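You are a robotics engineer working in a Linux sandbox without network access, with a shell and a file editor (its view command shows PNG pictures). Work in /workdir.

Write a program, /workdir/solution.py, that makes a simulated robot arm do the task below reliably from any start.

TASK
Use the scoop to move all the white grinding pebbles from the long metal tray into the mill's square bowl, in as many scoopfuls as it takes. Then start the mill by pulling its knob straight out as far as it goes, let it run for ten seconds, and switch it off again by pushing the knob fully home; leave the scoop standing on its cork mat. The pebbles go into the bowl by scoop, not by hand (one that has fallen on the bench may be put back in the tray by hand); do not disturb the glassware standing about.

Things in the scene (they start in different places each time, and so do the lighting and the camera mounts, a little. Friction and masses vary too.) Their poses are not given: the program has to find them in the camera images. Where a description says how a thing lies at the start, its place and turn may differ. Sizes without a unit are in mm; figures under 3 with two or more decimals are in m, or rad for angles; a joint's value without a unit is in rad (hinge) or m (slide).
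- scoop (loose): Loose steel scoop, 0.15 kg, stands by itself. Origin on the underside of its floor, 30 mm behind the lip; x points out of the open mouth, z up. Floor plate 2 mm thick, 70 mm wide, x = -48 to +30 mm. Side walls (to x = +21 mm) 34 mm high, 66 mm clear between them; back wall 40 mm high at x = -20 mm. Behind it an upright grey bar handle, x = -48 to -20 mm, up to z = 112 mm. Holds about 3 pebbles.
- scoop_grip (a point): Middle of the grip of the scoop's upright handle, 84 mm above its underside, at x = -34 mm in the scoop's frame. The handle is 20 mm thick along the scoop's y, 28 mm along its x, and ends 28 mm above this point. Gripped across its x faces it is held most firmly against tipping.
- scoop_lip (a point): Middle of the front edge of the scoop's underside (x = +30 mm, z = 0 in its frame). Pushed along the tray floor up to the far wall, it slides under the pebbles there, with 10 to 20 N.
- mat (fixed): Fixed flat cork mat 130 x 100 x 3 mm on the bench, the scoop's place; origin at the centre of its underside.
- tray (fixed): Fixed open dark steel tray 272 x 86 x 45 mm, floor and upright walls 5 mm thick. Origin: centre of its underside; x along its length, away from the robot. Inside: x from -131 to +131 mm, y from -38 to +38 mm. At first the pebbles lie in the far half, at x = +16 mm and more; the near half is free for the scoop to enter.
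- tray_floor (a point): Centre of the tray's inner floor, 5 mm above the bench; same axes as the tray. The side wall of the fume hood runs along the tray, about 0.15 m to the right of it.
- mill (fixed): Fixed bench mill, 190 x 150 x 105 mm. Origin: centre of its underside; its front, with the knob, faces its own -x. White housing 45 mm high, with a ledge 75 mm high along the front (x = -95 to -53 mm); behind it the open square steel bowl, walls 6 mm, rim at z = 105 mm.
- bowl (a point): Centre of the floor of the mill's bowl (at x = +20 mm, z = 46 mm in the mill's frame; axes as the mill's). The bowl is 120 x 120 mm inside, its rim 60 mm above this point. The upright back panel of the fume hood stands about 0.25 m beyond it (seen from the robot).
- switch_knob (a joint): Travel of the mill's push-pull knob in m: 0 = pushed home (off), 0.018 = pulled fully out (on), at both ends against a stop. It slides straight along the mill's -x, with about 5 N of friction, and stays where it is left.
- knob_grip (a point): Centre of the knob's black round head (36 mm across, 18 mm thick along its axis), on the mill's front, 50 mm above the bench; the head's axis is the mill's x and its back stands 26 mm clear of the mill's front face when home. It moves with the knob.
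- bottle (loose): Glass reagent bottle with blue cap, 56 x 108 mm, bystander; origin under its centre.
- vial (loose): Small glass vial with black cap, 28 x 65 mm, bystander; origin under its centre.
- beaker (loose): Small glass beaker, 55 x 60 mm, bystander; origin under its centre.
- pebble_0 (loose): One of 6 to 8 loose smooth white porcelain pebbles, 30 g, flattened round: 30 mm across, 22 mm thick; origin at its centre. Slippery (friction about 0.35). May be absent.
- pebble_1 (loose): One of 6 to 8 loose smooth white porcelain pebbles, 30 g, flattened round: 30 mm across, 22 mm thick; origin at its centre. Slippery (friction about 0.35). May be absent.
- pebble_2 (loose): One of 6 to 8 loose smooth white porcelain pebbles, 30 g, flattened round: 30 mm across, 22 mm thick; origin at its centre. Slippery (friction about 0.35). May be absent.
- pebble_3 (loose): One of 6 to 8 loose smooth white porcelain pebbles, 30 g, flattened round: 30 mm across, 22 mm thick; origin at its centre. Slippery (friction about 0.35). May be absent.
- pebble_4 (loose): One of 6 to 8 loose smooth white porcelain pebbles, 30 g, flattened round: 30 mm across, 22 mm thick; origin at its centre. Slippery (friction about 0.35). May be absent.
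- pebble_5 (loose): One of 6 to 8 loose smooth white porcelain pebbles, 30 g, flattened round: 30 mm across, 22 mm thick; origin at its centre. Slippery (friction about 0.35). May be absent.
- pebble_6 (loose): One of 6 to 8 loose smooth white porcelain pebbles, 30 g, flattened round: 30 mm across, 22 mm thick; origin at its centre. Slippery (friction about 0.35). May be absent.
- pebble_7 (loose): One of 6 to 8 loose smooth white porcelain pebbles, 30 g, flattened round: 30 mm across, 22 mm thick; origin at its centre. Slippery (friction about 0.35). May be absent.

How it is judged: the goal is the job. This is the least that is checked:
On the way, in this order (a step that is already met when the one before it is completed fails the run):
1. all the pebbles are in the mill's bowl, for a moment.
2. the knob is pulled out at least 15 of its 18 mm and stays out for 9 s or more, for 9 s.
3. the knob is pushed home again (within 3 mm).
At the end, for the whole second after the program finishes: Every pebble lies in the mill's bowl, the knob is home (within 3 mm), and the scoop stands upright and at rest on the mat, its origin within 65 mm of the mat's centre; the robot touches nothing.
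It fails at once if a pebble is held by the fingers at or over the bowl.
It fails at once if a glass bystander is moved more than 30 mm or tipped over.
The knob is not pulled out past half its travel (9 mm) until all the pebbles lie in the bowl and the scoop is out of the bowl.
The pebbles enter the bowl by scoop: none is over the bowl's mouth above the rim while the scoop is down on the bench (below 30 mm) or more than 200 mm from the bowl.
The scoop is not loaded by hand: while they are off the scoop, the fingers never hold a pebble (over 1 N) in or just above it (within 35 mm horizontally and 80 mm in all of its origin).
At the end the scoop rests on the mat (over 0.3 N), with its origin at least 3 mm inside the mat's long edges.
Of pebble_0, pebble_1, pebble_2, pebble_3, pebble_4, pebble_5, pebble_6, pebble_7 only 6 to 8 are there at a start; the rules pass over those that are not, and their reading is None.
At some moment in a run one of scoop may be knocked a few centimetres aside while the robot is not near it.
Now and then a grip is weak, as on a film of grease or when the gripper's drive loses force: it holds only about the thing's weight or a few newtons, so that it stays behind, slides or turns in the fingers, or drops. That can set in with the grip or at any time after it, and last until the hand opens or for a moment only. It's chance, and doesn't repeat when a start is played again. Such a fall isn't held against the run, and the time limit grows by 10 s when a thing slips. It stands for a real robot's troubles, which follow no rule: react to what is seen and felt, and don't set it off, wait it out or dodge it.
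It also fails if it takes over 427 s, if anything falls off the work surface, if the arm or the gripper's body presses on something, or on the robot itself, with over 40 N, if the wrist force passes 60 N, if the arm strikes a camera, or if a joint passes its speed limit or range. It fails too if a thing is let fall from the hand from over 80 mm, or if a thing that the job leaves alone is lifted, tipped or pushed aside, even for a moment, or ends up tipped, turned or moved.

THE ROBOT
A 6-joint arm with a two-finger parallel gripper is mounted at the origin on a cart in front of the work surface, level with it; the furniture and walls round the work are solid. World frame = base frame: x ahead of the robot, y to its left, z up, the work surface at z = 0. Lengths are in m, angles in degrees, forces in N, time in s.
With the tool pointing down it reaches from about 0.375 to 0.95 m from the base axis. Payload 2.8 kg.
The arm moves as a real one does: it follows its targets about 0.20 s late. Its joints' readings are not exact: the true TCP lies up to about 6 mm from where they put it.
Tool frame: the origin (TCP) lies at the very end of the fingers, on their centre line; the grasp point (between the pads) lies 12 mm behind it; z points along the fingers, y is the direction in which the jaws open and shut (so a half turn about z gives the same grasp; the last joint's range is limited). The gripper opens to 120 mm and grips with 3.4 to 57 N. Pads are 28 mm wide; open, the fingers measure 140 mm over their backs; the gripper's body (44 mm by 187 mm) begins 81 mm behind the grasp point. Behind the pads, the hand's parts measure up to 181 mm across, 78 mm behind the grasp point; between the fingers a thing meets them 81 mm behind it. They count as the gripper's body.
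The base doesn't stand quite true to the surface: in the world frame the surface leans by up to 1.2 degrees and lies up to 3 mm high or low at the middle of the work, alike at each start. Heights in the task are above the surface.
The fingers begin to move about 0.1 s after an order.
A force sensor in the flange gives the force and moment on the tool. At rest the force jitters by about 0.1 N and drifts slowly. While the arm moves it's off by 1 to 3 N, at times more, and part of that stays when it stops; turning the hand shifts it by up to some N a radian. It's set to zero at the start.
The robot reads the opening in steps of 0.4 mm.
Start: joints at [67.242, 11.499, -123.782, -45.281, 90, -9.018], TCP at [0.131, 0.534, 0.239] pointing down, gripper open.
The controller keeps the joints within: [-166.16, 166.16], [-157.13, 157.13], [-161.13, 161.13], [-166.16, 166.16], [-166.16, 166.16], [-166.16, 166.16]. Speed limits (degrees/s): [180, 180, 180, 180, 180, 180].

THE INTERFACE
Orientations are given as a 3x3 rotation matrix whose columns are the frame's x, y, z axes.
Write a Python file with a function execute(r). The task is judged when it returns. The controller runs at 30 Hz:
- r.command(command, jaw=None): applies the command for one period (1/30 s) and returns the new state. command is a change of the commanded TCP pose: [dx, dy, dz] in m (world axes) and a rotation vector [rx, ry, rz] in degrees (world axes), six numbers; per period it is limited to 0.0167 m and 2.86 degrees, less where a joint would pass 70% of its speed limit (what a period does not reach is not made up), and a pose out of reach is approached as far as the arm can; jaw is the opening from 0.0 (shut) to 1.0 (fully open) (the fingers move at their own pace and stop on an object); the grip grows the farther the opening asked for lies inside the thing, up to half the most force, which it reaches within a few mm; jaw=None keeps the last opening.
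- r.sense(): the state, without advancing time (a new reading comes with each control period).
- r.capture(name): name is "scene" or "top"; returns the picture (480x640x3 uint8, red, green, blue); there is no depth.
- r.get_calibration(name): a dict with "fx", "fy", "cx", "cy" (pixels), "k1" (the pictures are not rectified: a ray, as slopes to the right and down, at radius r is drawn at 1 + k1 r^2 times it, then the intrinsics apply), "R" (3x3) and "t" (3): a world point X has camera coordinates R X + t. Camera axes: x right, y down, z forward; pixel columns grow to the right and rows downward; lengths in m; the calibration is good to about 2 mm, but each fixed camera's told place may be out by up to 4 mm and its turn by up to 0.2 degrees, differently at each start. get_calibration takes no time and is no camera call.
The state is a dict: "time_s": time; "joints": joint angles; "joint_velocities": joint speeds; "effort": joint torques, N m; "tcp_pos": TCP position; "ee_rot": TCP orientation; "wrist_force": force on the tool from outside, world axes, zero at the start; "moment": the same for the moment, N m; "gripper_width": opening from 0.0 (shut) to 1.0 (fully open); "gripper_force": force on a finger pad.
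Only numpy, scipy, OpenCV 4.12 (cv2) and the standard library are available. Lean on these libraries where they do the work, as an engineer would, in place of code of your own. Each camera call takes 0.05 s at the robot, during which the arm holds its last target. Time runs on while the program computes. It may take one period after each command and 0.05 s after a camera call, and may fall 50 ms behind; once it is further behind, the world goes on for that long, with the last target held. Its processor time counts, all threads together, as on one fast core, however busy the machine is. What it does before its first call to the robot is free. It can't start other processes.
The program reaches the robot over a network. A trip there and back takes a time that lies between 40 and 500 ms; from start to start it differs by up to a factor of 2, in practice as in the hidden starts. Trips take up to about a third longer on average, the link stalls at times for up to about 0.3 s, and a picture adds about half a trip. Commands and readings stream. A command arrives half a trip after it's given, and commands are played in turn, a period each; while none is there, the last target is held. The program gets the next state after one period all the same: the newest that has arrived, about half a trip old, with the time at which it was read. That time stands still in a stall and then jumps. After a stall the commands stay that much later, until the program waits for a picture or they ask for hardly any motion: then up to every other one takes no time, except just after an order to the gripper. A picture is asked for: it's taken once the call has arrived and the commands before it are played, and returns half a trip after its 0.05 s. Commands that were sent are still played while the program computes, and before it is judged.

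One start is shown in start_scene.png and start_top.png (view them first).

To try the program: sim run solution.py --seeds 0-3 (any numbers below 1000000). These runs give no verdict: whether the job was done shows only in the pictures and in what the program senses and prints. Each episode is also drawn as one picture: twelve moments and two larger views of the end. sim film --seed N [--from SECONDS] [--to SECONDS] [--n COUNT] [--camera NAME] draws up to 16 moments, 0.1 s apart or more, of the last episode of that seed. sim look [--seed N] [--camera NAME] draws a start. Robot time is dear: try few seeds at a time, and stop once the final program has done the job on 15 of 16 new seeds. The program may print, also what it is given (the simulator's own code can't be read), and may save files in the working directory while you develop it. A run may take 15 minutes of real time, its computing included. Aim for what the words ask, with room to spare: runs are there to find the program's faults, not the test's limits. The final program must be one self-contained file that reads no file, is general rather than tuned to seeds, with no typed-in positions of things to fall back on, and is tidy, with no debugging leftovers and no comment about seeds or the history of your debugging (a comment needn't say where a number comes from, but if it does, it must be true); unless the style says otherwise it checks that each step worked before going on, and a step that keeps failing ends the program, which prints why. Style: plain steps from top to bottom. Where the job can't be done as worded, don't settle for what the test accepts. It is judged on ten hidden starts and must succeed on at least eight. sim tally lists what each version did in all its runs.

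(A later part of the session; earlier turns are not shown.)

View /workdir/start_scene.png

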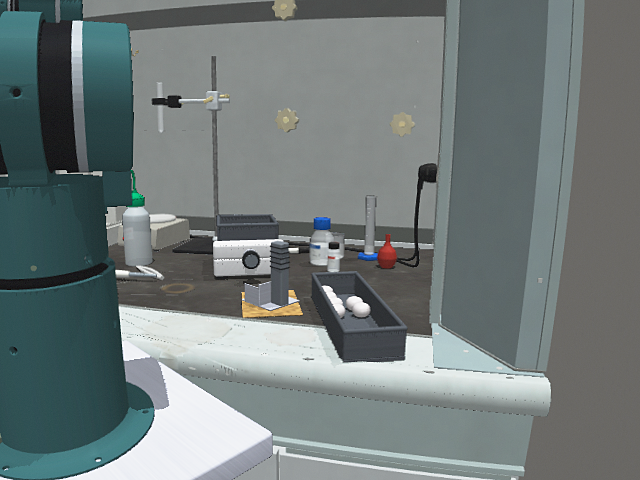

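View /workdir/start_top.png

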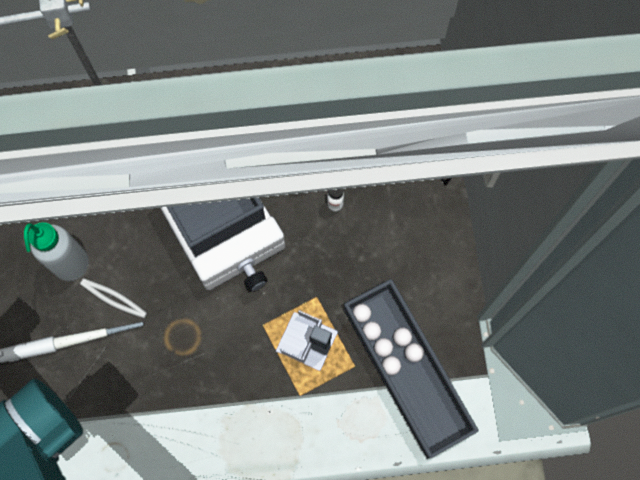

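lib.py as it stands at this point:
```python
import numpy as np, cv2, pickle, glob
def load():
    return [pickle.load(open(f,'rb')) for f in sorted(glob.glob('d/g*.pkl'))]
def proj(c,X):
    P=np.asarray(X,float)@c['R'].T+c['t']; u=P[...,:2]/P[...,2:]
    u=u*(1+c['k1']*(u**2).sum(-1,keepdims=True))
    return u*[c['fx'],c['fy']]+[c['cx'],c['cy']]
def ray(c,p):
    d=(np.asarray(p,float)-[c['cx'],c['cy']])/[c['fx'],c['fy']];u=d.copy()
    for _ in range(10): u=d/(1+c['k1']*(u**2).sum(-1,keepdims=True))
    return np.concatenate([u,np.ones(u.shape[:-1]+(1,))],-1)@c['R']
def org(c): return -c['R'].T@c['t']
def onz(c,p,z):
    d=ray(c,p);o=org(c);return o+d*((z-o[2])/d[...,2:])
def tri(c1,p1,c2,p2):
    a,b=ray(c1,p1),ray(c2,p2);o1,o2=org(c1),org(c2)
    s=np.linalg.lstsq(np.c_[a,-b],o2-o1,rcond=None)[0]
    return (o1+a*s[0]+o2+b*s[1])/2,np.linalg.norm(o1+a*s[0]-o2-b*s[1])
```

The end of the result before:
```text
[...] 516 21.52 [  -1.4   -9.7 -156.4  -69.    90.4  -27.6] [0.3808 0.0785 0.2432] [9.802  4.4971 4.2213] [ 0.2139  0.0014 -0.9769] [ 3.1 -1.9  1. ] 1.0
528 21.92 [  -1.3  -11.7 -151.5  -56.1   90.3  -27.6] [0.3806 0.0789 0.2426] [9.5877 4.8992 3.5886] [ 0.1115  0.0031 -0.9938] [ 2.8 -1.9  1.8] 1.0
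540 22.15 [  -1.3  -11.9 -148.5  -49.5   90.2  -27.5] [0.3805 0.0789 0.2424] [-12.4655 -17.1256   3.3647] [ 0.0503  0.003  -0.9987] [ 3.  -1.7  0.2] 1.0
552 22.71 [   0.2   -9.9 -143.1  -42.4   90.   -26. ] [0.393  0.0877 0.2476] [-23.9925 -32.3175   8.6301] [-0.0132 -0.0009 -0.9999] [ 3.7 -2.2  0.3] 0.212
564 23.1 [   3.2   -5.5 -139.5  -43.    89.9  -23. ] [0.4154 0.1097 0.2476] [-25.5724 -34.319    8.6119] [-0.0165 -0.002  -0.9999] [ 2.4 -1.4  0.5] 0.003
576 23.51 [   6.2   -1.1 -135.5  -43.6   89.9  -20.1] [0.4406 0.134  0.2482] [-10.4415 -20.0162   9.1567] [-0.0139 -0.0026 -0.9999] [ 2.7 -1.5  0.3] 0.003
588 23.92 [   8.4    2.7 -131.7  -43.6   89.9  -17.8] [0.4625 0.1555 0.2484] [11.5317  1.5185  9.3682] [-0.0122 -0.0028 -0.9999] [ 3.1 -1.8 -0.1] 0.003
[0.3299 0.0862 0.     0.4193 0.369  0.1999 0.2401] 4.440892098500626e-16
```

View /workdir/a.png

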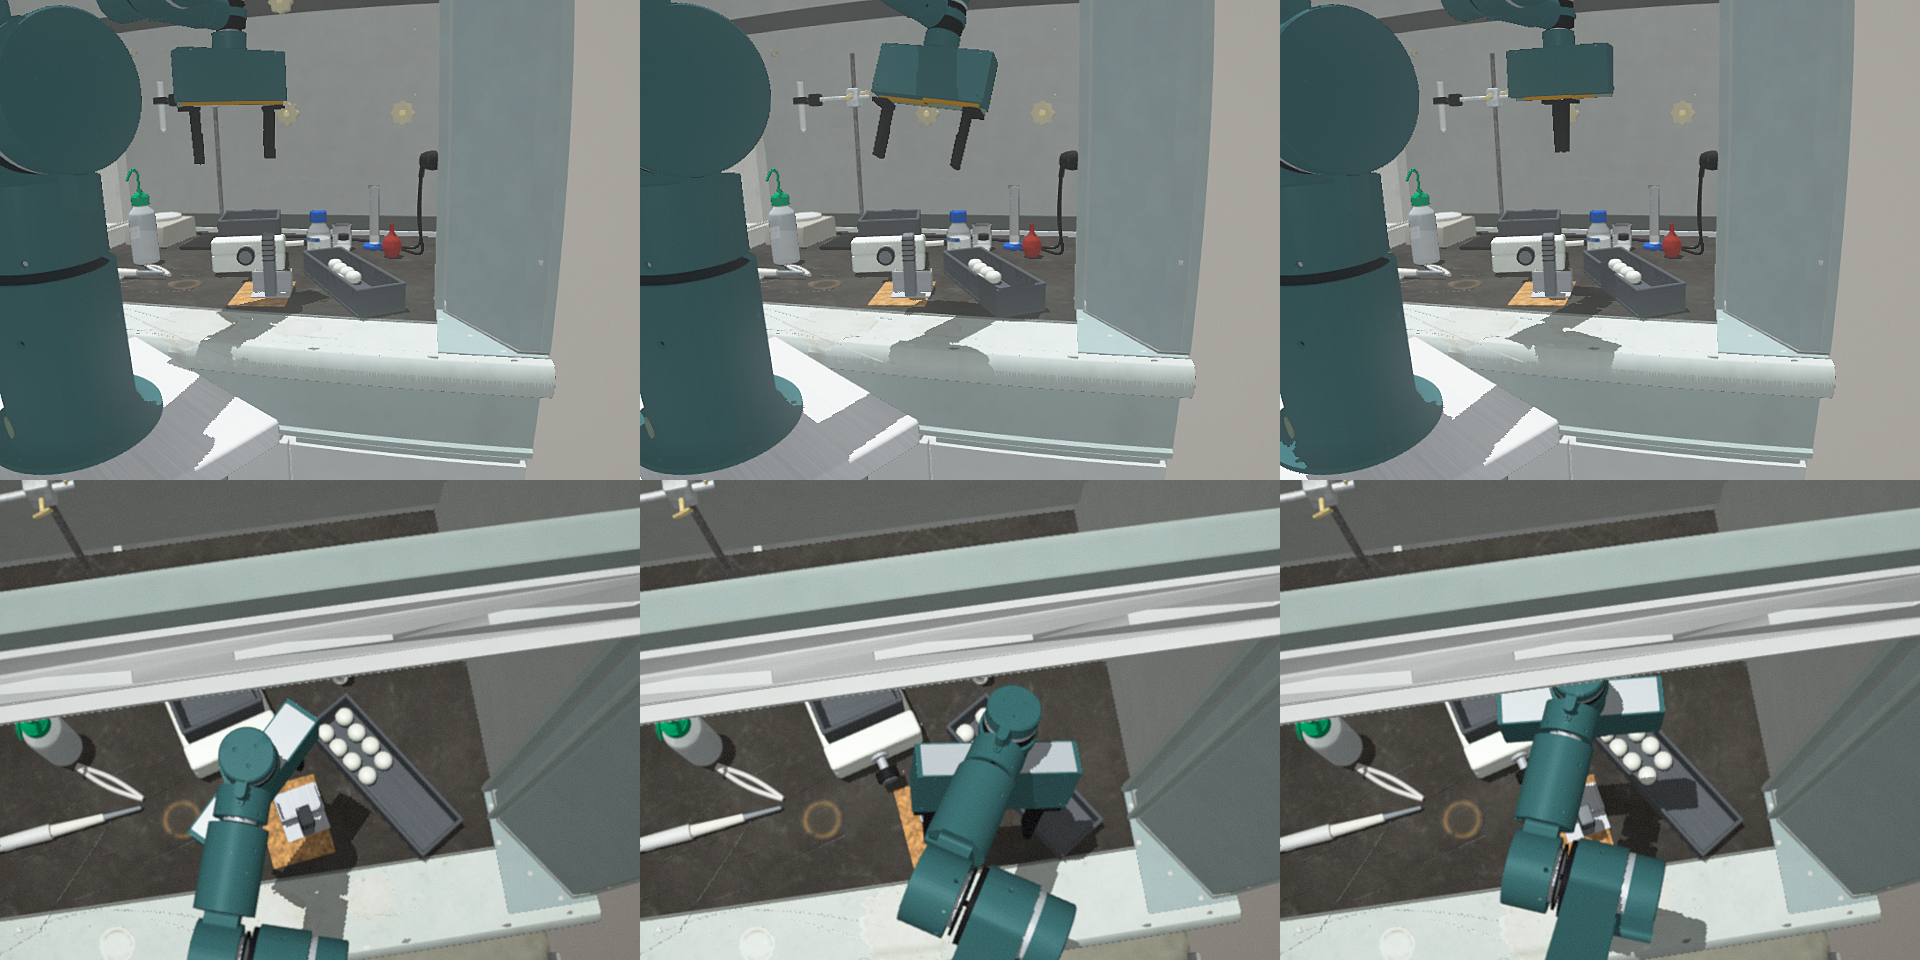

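```bash
cd /workdir; python3 -c "
from lib import *
L,P,cs,ct=pickle.load(open('d/kin.pkl','rb'))
z=lambda im,x,y,w,h,f: cv2.resize(im[y:y+h,x:x+w],None,fx=f,fy=f,interpolation=cv2.INTER_NEAREST)
cv2.imwrite('a.png',np.hstack([z(P[1][1],150,10,160,170,5),z(P[2][2],230,190,210,170,5)])[...,::-1])
D=load()
cv2.imwrite('b.png',np.vstack([np.hstack([z(d['top'],140,160,380,290,1) for d in D[6:]]),np.hstack([z(d['scene'],140,120,380,240,1) for d in D[6:]])])[...,::-1])
for s,a,b in P: print(s['tcp_pos'],s['ee_rot'][:,1],proj(cs,s['tcp_pos']))
"
```

View /workdir/a.png

View /workdir/b.png

```text
[0.12870083 0.52982321 0.23204323] [ 0.97139812 -0.23744342 -0.00251391] [ 26.00406327 176.46417511]
[0.37026553 0.1744546  0.23847719] [ 9.71510878e-01 -2.36994781e-01  2.95505359e-04] [234.01718597 164.75568745]
[0.37075056 0.07433413 0.23860033] [ 4.42758517e-01 -8.96640892e-01  8.27176190e-05] [273.25704473 166.06733015]
[0.37060135 0.07427631 0.23848457] [ 0.41582026 -0.89679565 -0.15116571] [273.21469638 166.14993307]
[0.3842125  0.07740006 0.24861426] [ 0.41684266 -0.89675667  0.14855865] [277.94914326 159.02010626]
[0.46386508 0.15695614 0.24844288] [ 0.44250408 -0.8967625  -0.00267534] [280.67381874 155.37879813]
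```

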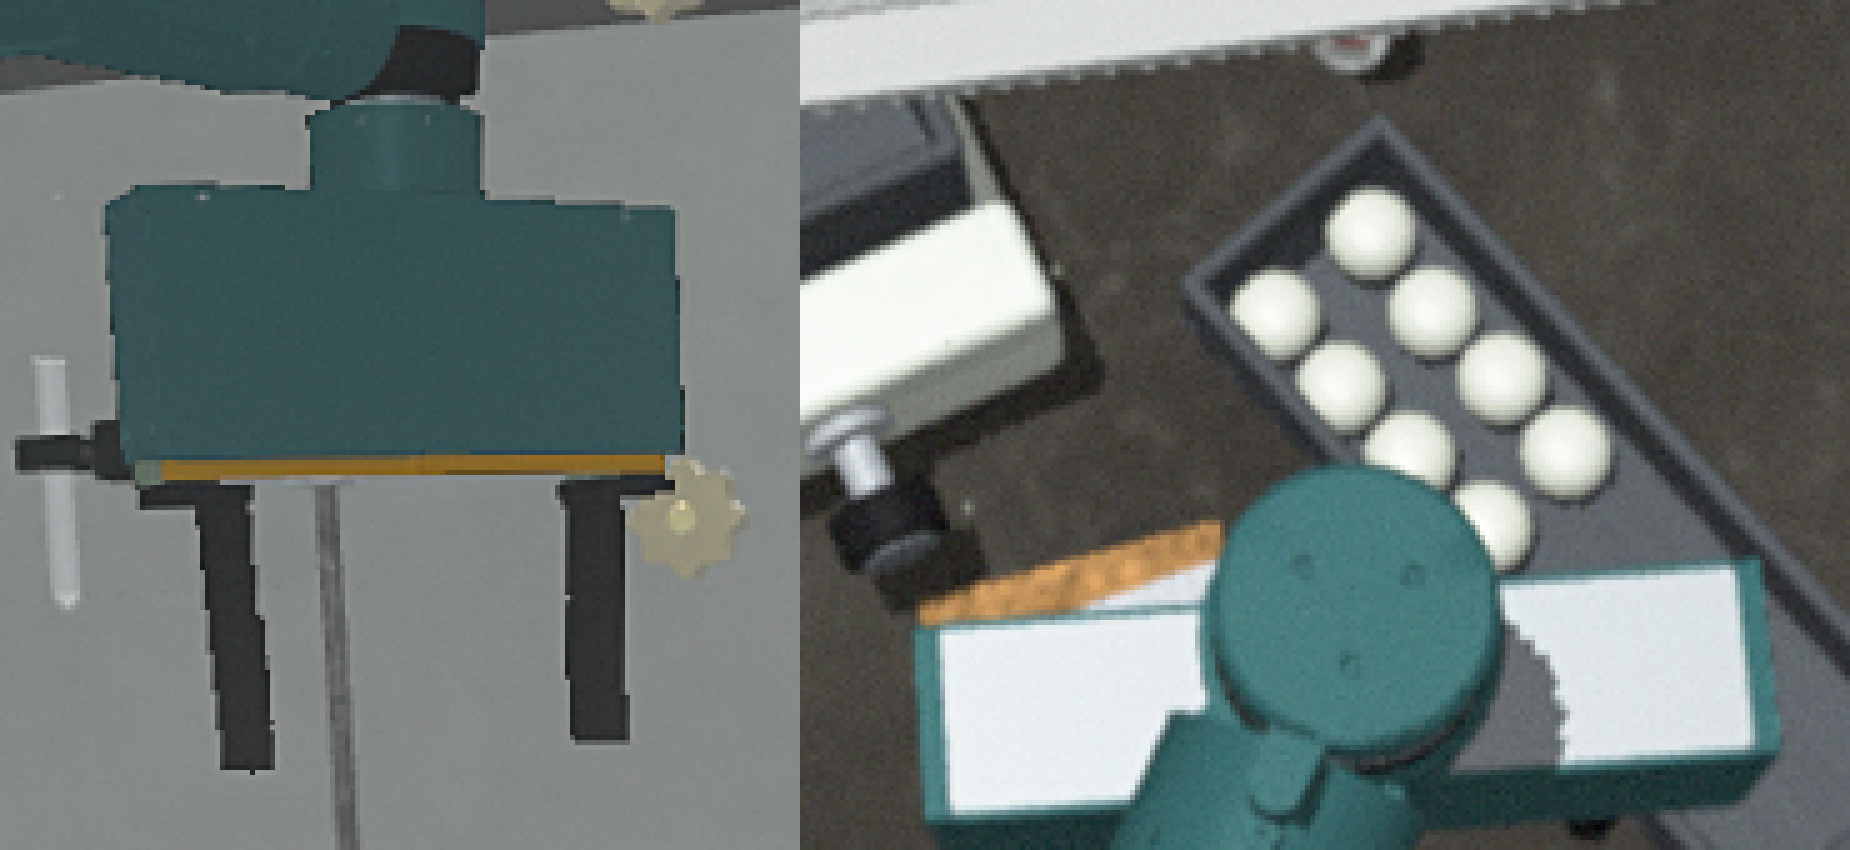

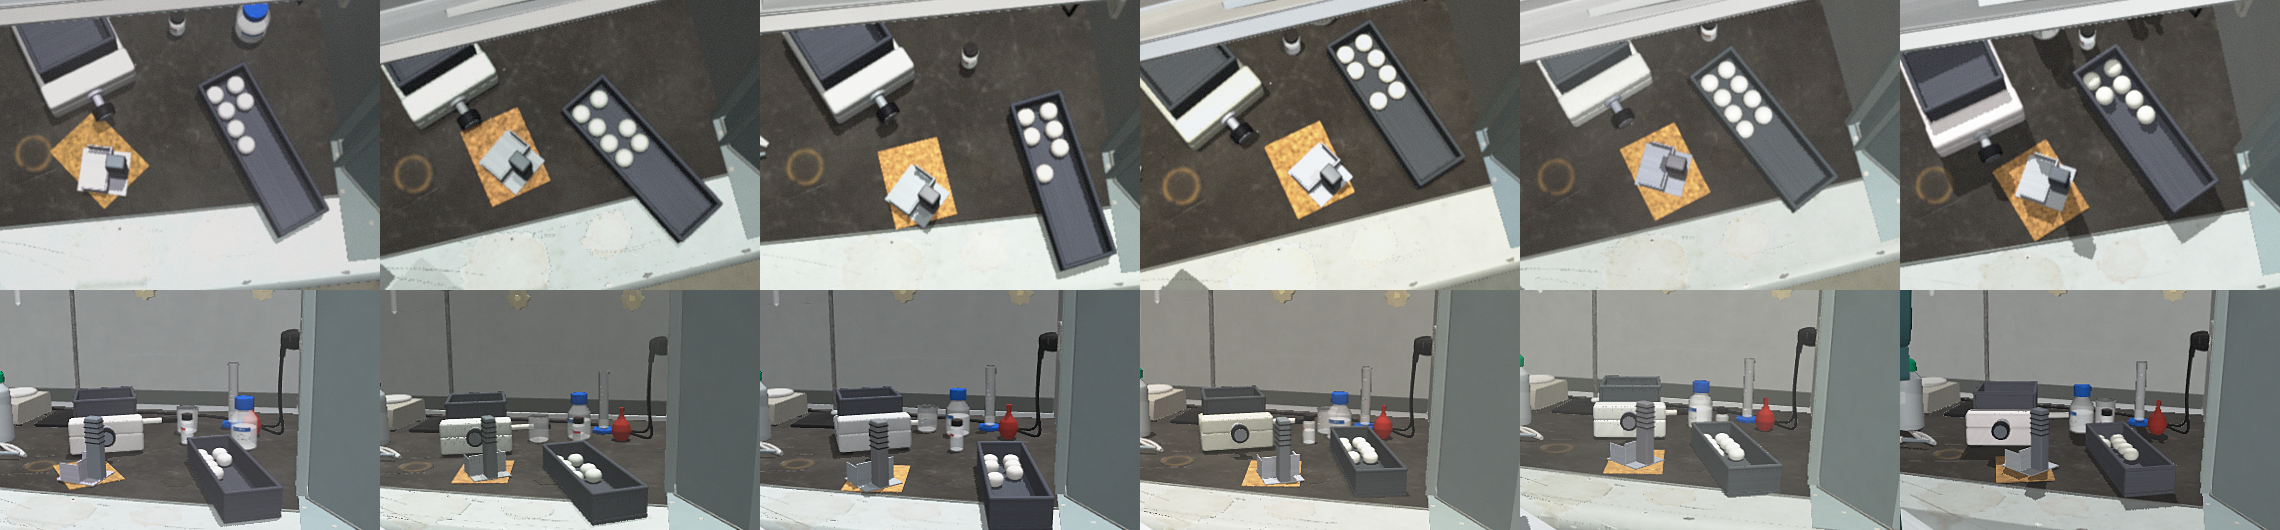

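```bash
cd /workdir; cat > vis.py <<'E'
import itertools

import cv2
import numpy as np
from scipy.ndimage import map_coordinates
from scipy.optimize import minimize
from scipy.spatial.transform import Rotation

MM = 0.001
BENCH = np.eye(4)


# ---------------------------------------------------------------- geometry

def pose(xyz=(0, 0, 0), yaw=0.0, pitch=0.0, roll=0.0):
    """A 4x4 pose; angles in degrees, positive pitch is nose down."""
    T = np.eye(4)
    T[:3, :3] = Rotation.from_euler("ZYX", [yaw, pitch, roll], degrees=True).as_matrix()
    T[:3, 3] = xyz
    return T


def inv(T):
    return np.linalg.inv(T)


def apply(T, points):
    return np.asarray(points, float) @ T[:3, :3].T + T[:3, 3]


def yaw_of(T):
    return np.degrees(np.arctan2(T[1, 0], T[0, 0]))


# ---------------------------------------------------------------- vision

class Shape:
    """Boxes (x0, x1, y0, y1, z0, z1 in mm) and rings about x (x, z, radius), as points on their edges."""

    def __init__(self, boxes, rings=(), step=4.0):
        boxes = np.array(boxes, float).reshape(-1, 3, 2)
        points, tangents = [], []
        for box, axis in itertools.product(boxes, range(3)):
            count = int((box[axis, 1] - box[axis, 0]) / step)
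            along = np.linspace(*box[axis], count + 2)[1:-1] if count > 1 else []
            for point in itertools.product(*[along if k == axis else box[k] for k in range(3)]):
                points.append(point)
                tangents.append(np.eye(3)[axis])
        for x, z, radius in rings:
            for a in np.arange(0, 2 * np.pi, step / radius / 2):
                points.append((x, radius * np.cos(a), z + radius * np.sin(a)))
                tangents.append((0, -np.sin(a), np.cos(a)))
        self.boxes, self.points, self.tangents = boxes * MM, np.array(points) * MM, np.array(tangents)

    def hides(self, points, eye):
        """Which points (own frame) lie behind one of the boxes as seen from eye."""
        ray = (eye - points)[:, None, :, None] + 1e-12
        cuts = (self.boxes + [0.3 * MM, -0.3 * MM] - points[:, None, :, None]) / ray
        return (cuts.min(3).max(2).clip(0) < cuts.max(3).min(2)).any(1)


TRAY = Shape([(-136, 136, -43, -38, 0, 45), (-136, 136, 38, 43, 0, 45),
              (-136, -131, -43, 43, 0, 45), (131, 136, -43, 43, 0, 45)])
MILL = Shape([(-94, -53, -74, 74, 1, 74), (-53, 94, -74, 74, 1, 44),
              (-46, -40, -66, 66, 45, 105), (80, 86, -66, 66, 45, 105),
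              (-46, 86, -66, -60, 45, 105), (-46, 86, 60, 66, 45, 105)])
KNOB = Shape([(-8, 8, -3, 3, -3, 3)], rings=[(-9, 0, 18), (9, 0, 18)])
MAT = Shape([(-65, 65, -50, 50, 2, 3)])
SCOOP = Shape([(-48, 30, -35, 35, 0, 2), (-20, 21, -35, -33, 2, 34), (-20, 21, 33, 35, 2, 34),
               (-22, -20, -35, 35, 2, 40), (-48, -20, -10, 10, 2, 112)], step=3.0)


class View:
    """One picture with its camera model."""

    def __init__(self, image, calibration, correction=np.eye(4)):
        self.image = image
        self.focal = np.array([calibration["fx"], calibration["fy"]])
        self.centre = np.array([calibration["cx"], calibration["cy"]])
        self.k1 = calibration["k1"]
        told = np.eye(4)
        told[:3, :3], told[:3, 3] = calibration["R"], calibration["t"]
        self.from_world = told @ correction
        self.eye = inv(self.from_world)[:3, 3]
        self.tone = cv2.GaussianBlur(np.sqrt(image.astype(np.float32)), (0, 0), 0.7)
        self.gradient = np.dstack([cv2.Scharr(self.tone, -1, 1, 0), cv2.Scharr(self.tone, -1, 0, 1)]) / 32

    def project(self, points):
        p = apply(self.from_world, points)
        slope = p[..., :2] / p[..., 2:]
        return slope * (1 + self.k1 * (slope ** 2).sum(-1, keepdims=True)) * self.focal + self.centre

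    def plan(self, centre, half, height, cell):
        """The picture redrawn on a level square (rows along x, columns along y), and the cells' places."""
        ticks = np.arange(-half, half + cell / 2, cell)
        places = np.stack(np.meshgrid(centre[0] + ticks, centre[1] + ticks, [height], indexing="ij"), -1)[:, :, 0]
        return cv2.remap(self.tone, self.project(places).astype(np.float32), None, cv2.INTER_LINEAR,
                         borderMode=cv2.BORDER_REPLICATE), places

    def edges(self, shape, T, others=()):
        """Indices of the shape's edge points in sight; others are (shape, pose) that may hide them."""
        world = apply(T, shape.points)
        hidden = np.zeros(len(world), bool)
        for other, place in [(shape, T), *others]:
            hidden |= other.hides(apply(inv(place), world), apply(inv(place), self.eye))
        return np.flatnonzero(~hidden)

    def contrast(self, shape, T, seen):
        """Per edge point, how strongly the picture changes across it (compressed)."""
        here = self.project(apply(T, shape.points[seen]))
        along = self.project(apply(T, shape.points[seen] + MM * shape.tangents[seen])) - here
        length = np.linalg.norm(along, axis=1, keepdims=True)
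        along /= length + 1e-9
        x, y = np.clip(here, 0, np.array(self.image.shape[1::-1]) - 1.001).T
        i, j, u, v = y.astype(int), x.astype(int), (y % 1)[:, None], (x % 1)[:, None]
        g = self.gradient
        g = (g[i, j] * (1 - v) + g[i, j + 1] * v) * (1 - u) + (g[i + 1, j] * (1 - v) + g[i + 1, j + 1] * v) * u
        across = np.linalg.norm(g[:, :3] * along[:, 1:] - g[:, 3:] * along[:, :1], axis=1)
        lengthwise = np.linalg.norm(g[:, :3] * along[:, :1] + g[:, 3:] * along[:, 1:], axis=1)
        return (np.sqrt(across + 0.1) - np.sqrt(lengthwise + 0.1)) * length[:, 0] / length.max()


def search(view, shape, centre, reach, height, yaws, count):
    """The best few upright poses of a shape near centre, by correlating edge directions in a plan view."""
    cell = 2 * MM
    size = np.linalg.norm(shape.points[:, :2], axis=1).max() + 0.03
    plan, places = view.plan(centre, reach + size, height, cell)
    gx, gy = cv2.Scharr(plan, -1, 0, 1) / 32, cv2.Scharr(plan, -1, 1, 0) / 32
    field = np.dstack([(gx * gx - gy * gy).sum(2), 2 * (gx * gy).sum(2)])
    field = cv2.GaussianBlur(field / ((gx * gx + gy * gy).sum(2, keepdims=True) + 0.1), (0, 0), 0.8)
    n = int(size / cell)
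    found = []
    for yaw in yaws:
        T = pose((centre[0], centre[1], 0), yaw)
        seen = view.edges(shape, T)
        seen = seen[shape.tangents[seen, 2] ** 2 < 0.5]
        ray = apply(T, shape.points[seen]) - view.eye
        flat = (view.eye + ray * (height - view.eye[2]) / ray[:, 2:])[:, :2] - centre[:2]
        i, j = (np.round(flat / cell).astype(int) + n).clip(0, 2 * n).T
        turn = 2 * (np.arctan2(shape.tangents[seen, 1], shape.tangents[seen, 0]) + np.radians(yaw))
        template = np.zeros((2 * n + 1, 2 * n + 1, 2), np.float32)
        template[i, j] = -np.c_[np.cos(turn), np.sin(turn)]
        _, score, _, (j, i) = cv2.minMaxLoc(cv2.matchTemplate(field, template, cv2.TM_CCORR))
        found.append((score, pose((*places[i + n, j + n, :2], 0), yaw)))
    return [T for _, T in sorted(found, key=lambda f: -f[0])[:count]]


def refine(views, parts, T, free, others=(), span=2.0):
    """Move T in its free coordinates (of x, y, z, yaw, pitch, roll) until the edges of the
    parts, (shape, pose in T), lie on those in the pictures. Returns the pose and its mean contrast."""
    scale = np.array([MM, MM, MM, 0.6, 0.6, 0.6])
    free = [["x", "y", "z", "yaw", "pitch", "roll"].index(name) for name in free.split()]
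    placed = [(shape, T @ at) for shape, at in parts]
    terms = [(view, shape, at, view.edges(shape, T @ at, [*placed, *others])) for view in views for shape, at in parts]
    terms = [term for term in terms if len(term[3])]

    def moved(values):
        change = np.zeros(6)
        change[free] = values
        change *= scale
        return T @ pose(change[:3], *change[3:])

    def cost(values):
        there = moved(values)
        return -np.concatenate([view.contrast(shape, there @ at, seen) for view, shape, at, seen in terms]).mean()

    simplex = np.vstack([np.zeros(len(free)), span * np.eye(len(free))])
    best = minimize(cost, simplex[0], method="Nelder-Mead",
                    options={"initial_simplex": simplex, "xatol": 0.1, "fatol": 1e-3})
    return moved(best.x), -best.fun


def best_fit(views, parts, candidates, free="x y yaw", others=()):
    return max((refine(views, parts, T, free, others) for T in candidates), key=lambda fit: fit[1])
E
cat > t1.py <<'E'
from lib import load
from vis import *
import time,pickle
np.set_printoptions(precision=4,suppress=True,linewidth=160)
def draw(v,items,box,f):
    x,y,w,h=box
    im=cv2.resize(v.image[y:y+h,x:x+w],None,fx=f,fy=f,interpolation=cv2.INTER_CUBIC)
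    for s,T in items:
        for p in v.project(apply(T,s.points[v.edges(s,T,items)])):
            q=((p-[x,y]+.5)*f-.5).round().astype(int)
            if 0<=q[0]<w*f and 0<=q[1]<h*f: im[q[1],q[0]]=(255,0,0)
    return im
I=np.eye(4)
if __name__=='__main__':
  out=[];res=[]
  for d in load():
    t0=time.process_time()
    top=View(d['top'],d['ctop']);sc=View(d['scene'],d['cscene'])
    c=np.array([.52,.15])
    fits=[]
    for parts,h,yaws in (([(TRAY,I)],.045,np.arange(-10,110,2.)),([(MILL,I),(KNOB,pose((-.13,0,.05)))],.08,np.arange(-10,110,3.)),([(MAT,I)],.003,np.arange(-40,140,3.))):
        C=search(top,parts[0][0],c,.25,h,yaws,4)
        fits.append(best_fit([top],parts,C))
    C=search(top,SCOOP,fits[2][0][:3,3],.07,.003,np.arange(0,360,5.),8)
    fits.append(best_fit([top],[(SCOOP,I)],[pose((0,0,.003))@T for T in C]))
    print([(T[:2,3].round(3).tolist(),round(float(yaw_of(T))),round(float(s),2)) for T,s in fits],round(time.process_time()-t0,1))
    it=[(s,f[0]) for s,f in zip((TRAY,MILL,MAT,SCOOP),fits)]+[(KNOB,fits[1][0]@pose((-.13,0,.05)))]
    res.append([f[0] for f in fits])
    out.append(draw(top,it,(160,160,330,280),2))
  pickle.dump(res,open('d/res.pkl','wb'))
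  cv2.imwrite('a.png',np.vstack([np.hstack(out[i:i+3]) for i in (0,3,6,9)])[...,::-1])
E
python3 t1.py
```

View /workdir/a.png

```text
[([0.518, 0.049], 63, 0.53), ([0.526, 0.337], 46, 0.35), ([0.402, 0.154], 37, 0.97), ([0.426, 0.155], 42, 0.51)] 2.1
[([0.563, 0.102], 68, 0.41), ([0.512, 0.358], 60, 0.37), ([0.406, 0.116], 42, 1.1), ([0.4, 0.122], 62, 0.44)] 2.0
[([0.526, 0.064], 52, 0.64), ([0.507, 0.339], 47, 0.39), ([0.396, 0.15], 40, 1.03), ([0.394, 0.155], 71, 0.46)] 1.9
[([0.543, 0.106], 53, 0.46), ([0.494, 0.333], 54, 0.44), ([0.403, 0.134], 48, 0.97), ([0.403, 0.137], 97, 0.51)] 2.0
[([0.435, 0.022], 44, 0.7), ([0.534, 0.342], 47, 0.32), ([0.387, 0.192], 53, 1.1), ([0.382, 0.2], 69, 0.51)] 2.0
[([0.443, 0.071], 58, 0.7), ([0.529, 0.349], 50, 0.38), ([0.344, 0.272], 52, 1.08), ([0.334, 0.283], 96, 0.52)] 1.9
[([0.491, -0.015], 53, 0.49), ([0.517, 0.338], 52, 0.36), ([0.372, 0.218], 69, 0.78), ([0.353, 0.209], 108, 0.49)] 2.0
[([0.459, -0.016], 58, 0.7), ([0.522, 0.353], 49, 0.3), ([0.405, 0.19], 41, 0.98), ([0.403, 0.186], 67, 0.49)] 2.0
[([0.485, -0.065], 40, 0.59), ([0.539, 0.339], 57, 0.41), ([0.392, 0.145], 38, 0.99), ([0.374, 0.144], 78, 0.5)] 1.9
[([0.555, 0.027], 49, 0.57), ([0.506, 0.354], 57, 0.47), ([0.418, 0.13], 42, 1.06), ([0.419, 0.119], 61, 0.57)] 2.1
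[([0.503, 0.024], 54, 0.52), ([0.538, 0.337], 48, 0.3), ([0.396, 0.156], 44, 1.06), ([0.397, 0.167], 92, 0.45)] 2.1
[([0.528, 0.04], 56, 0.49), ([0.491, 0.341], 46, 0.46), ([0.383, 0.159], 53, 0.91), ([0.395, 0.165], 93, 0.49)] 2.1
```

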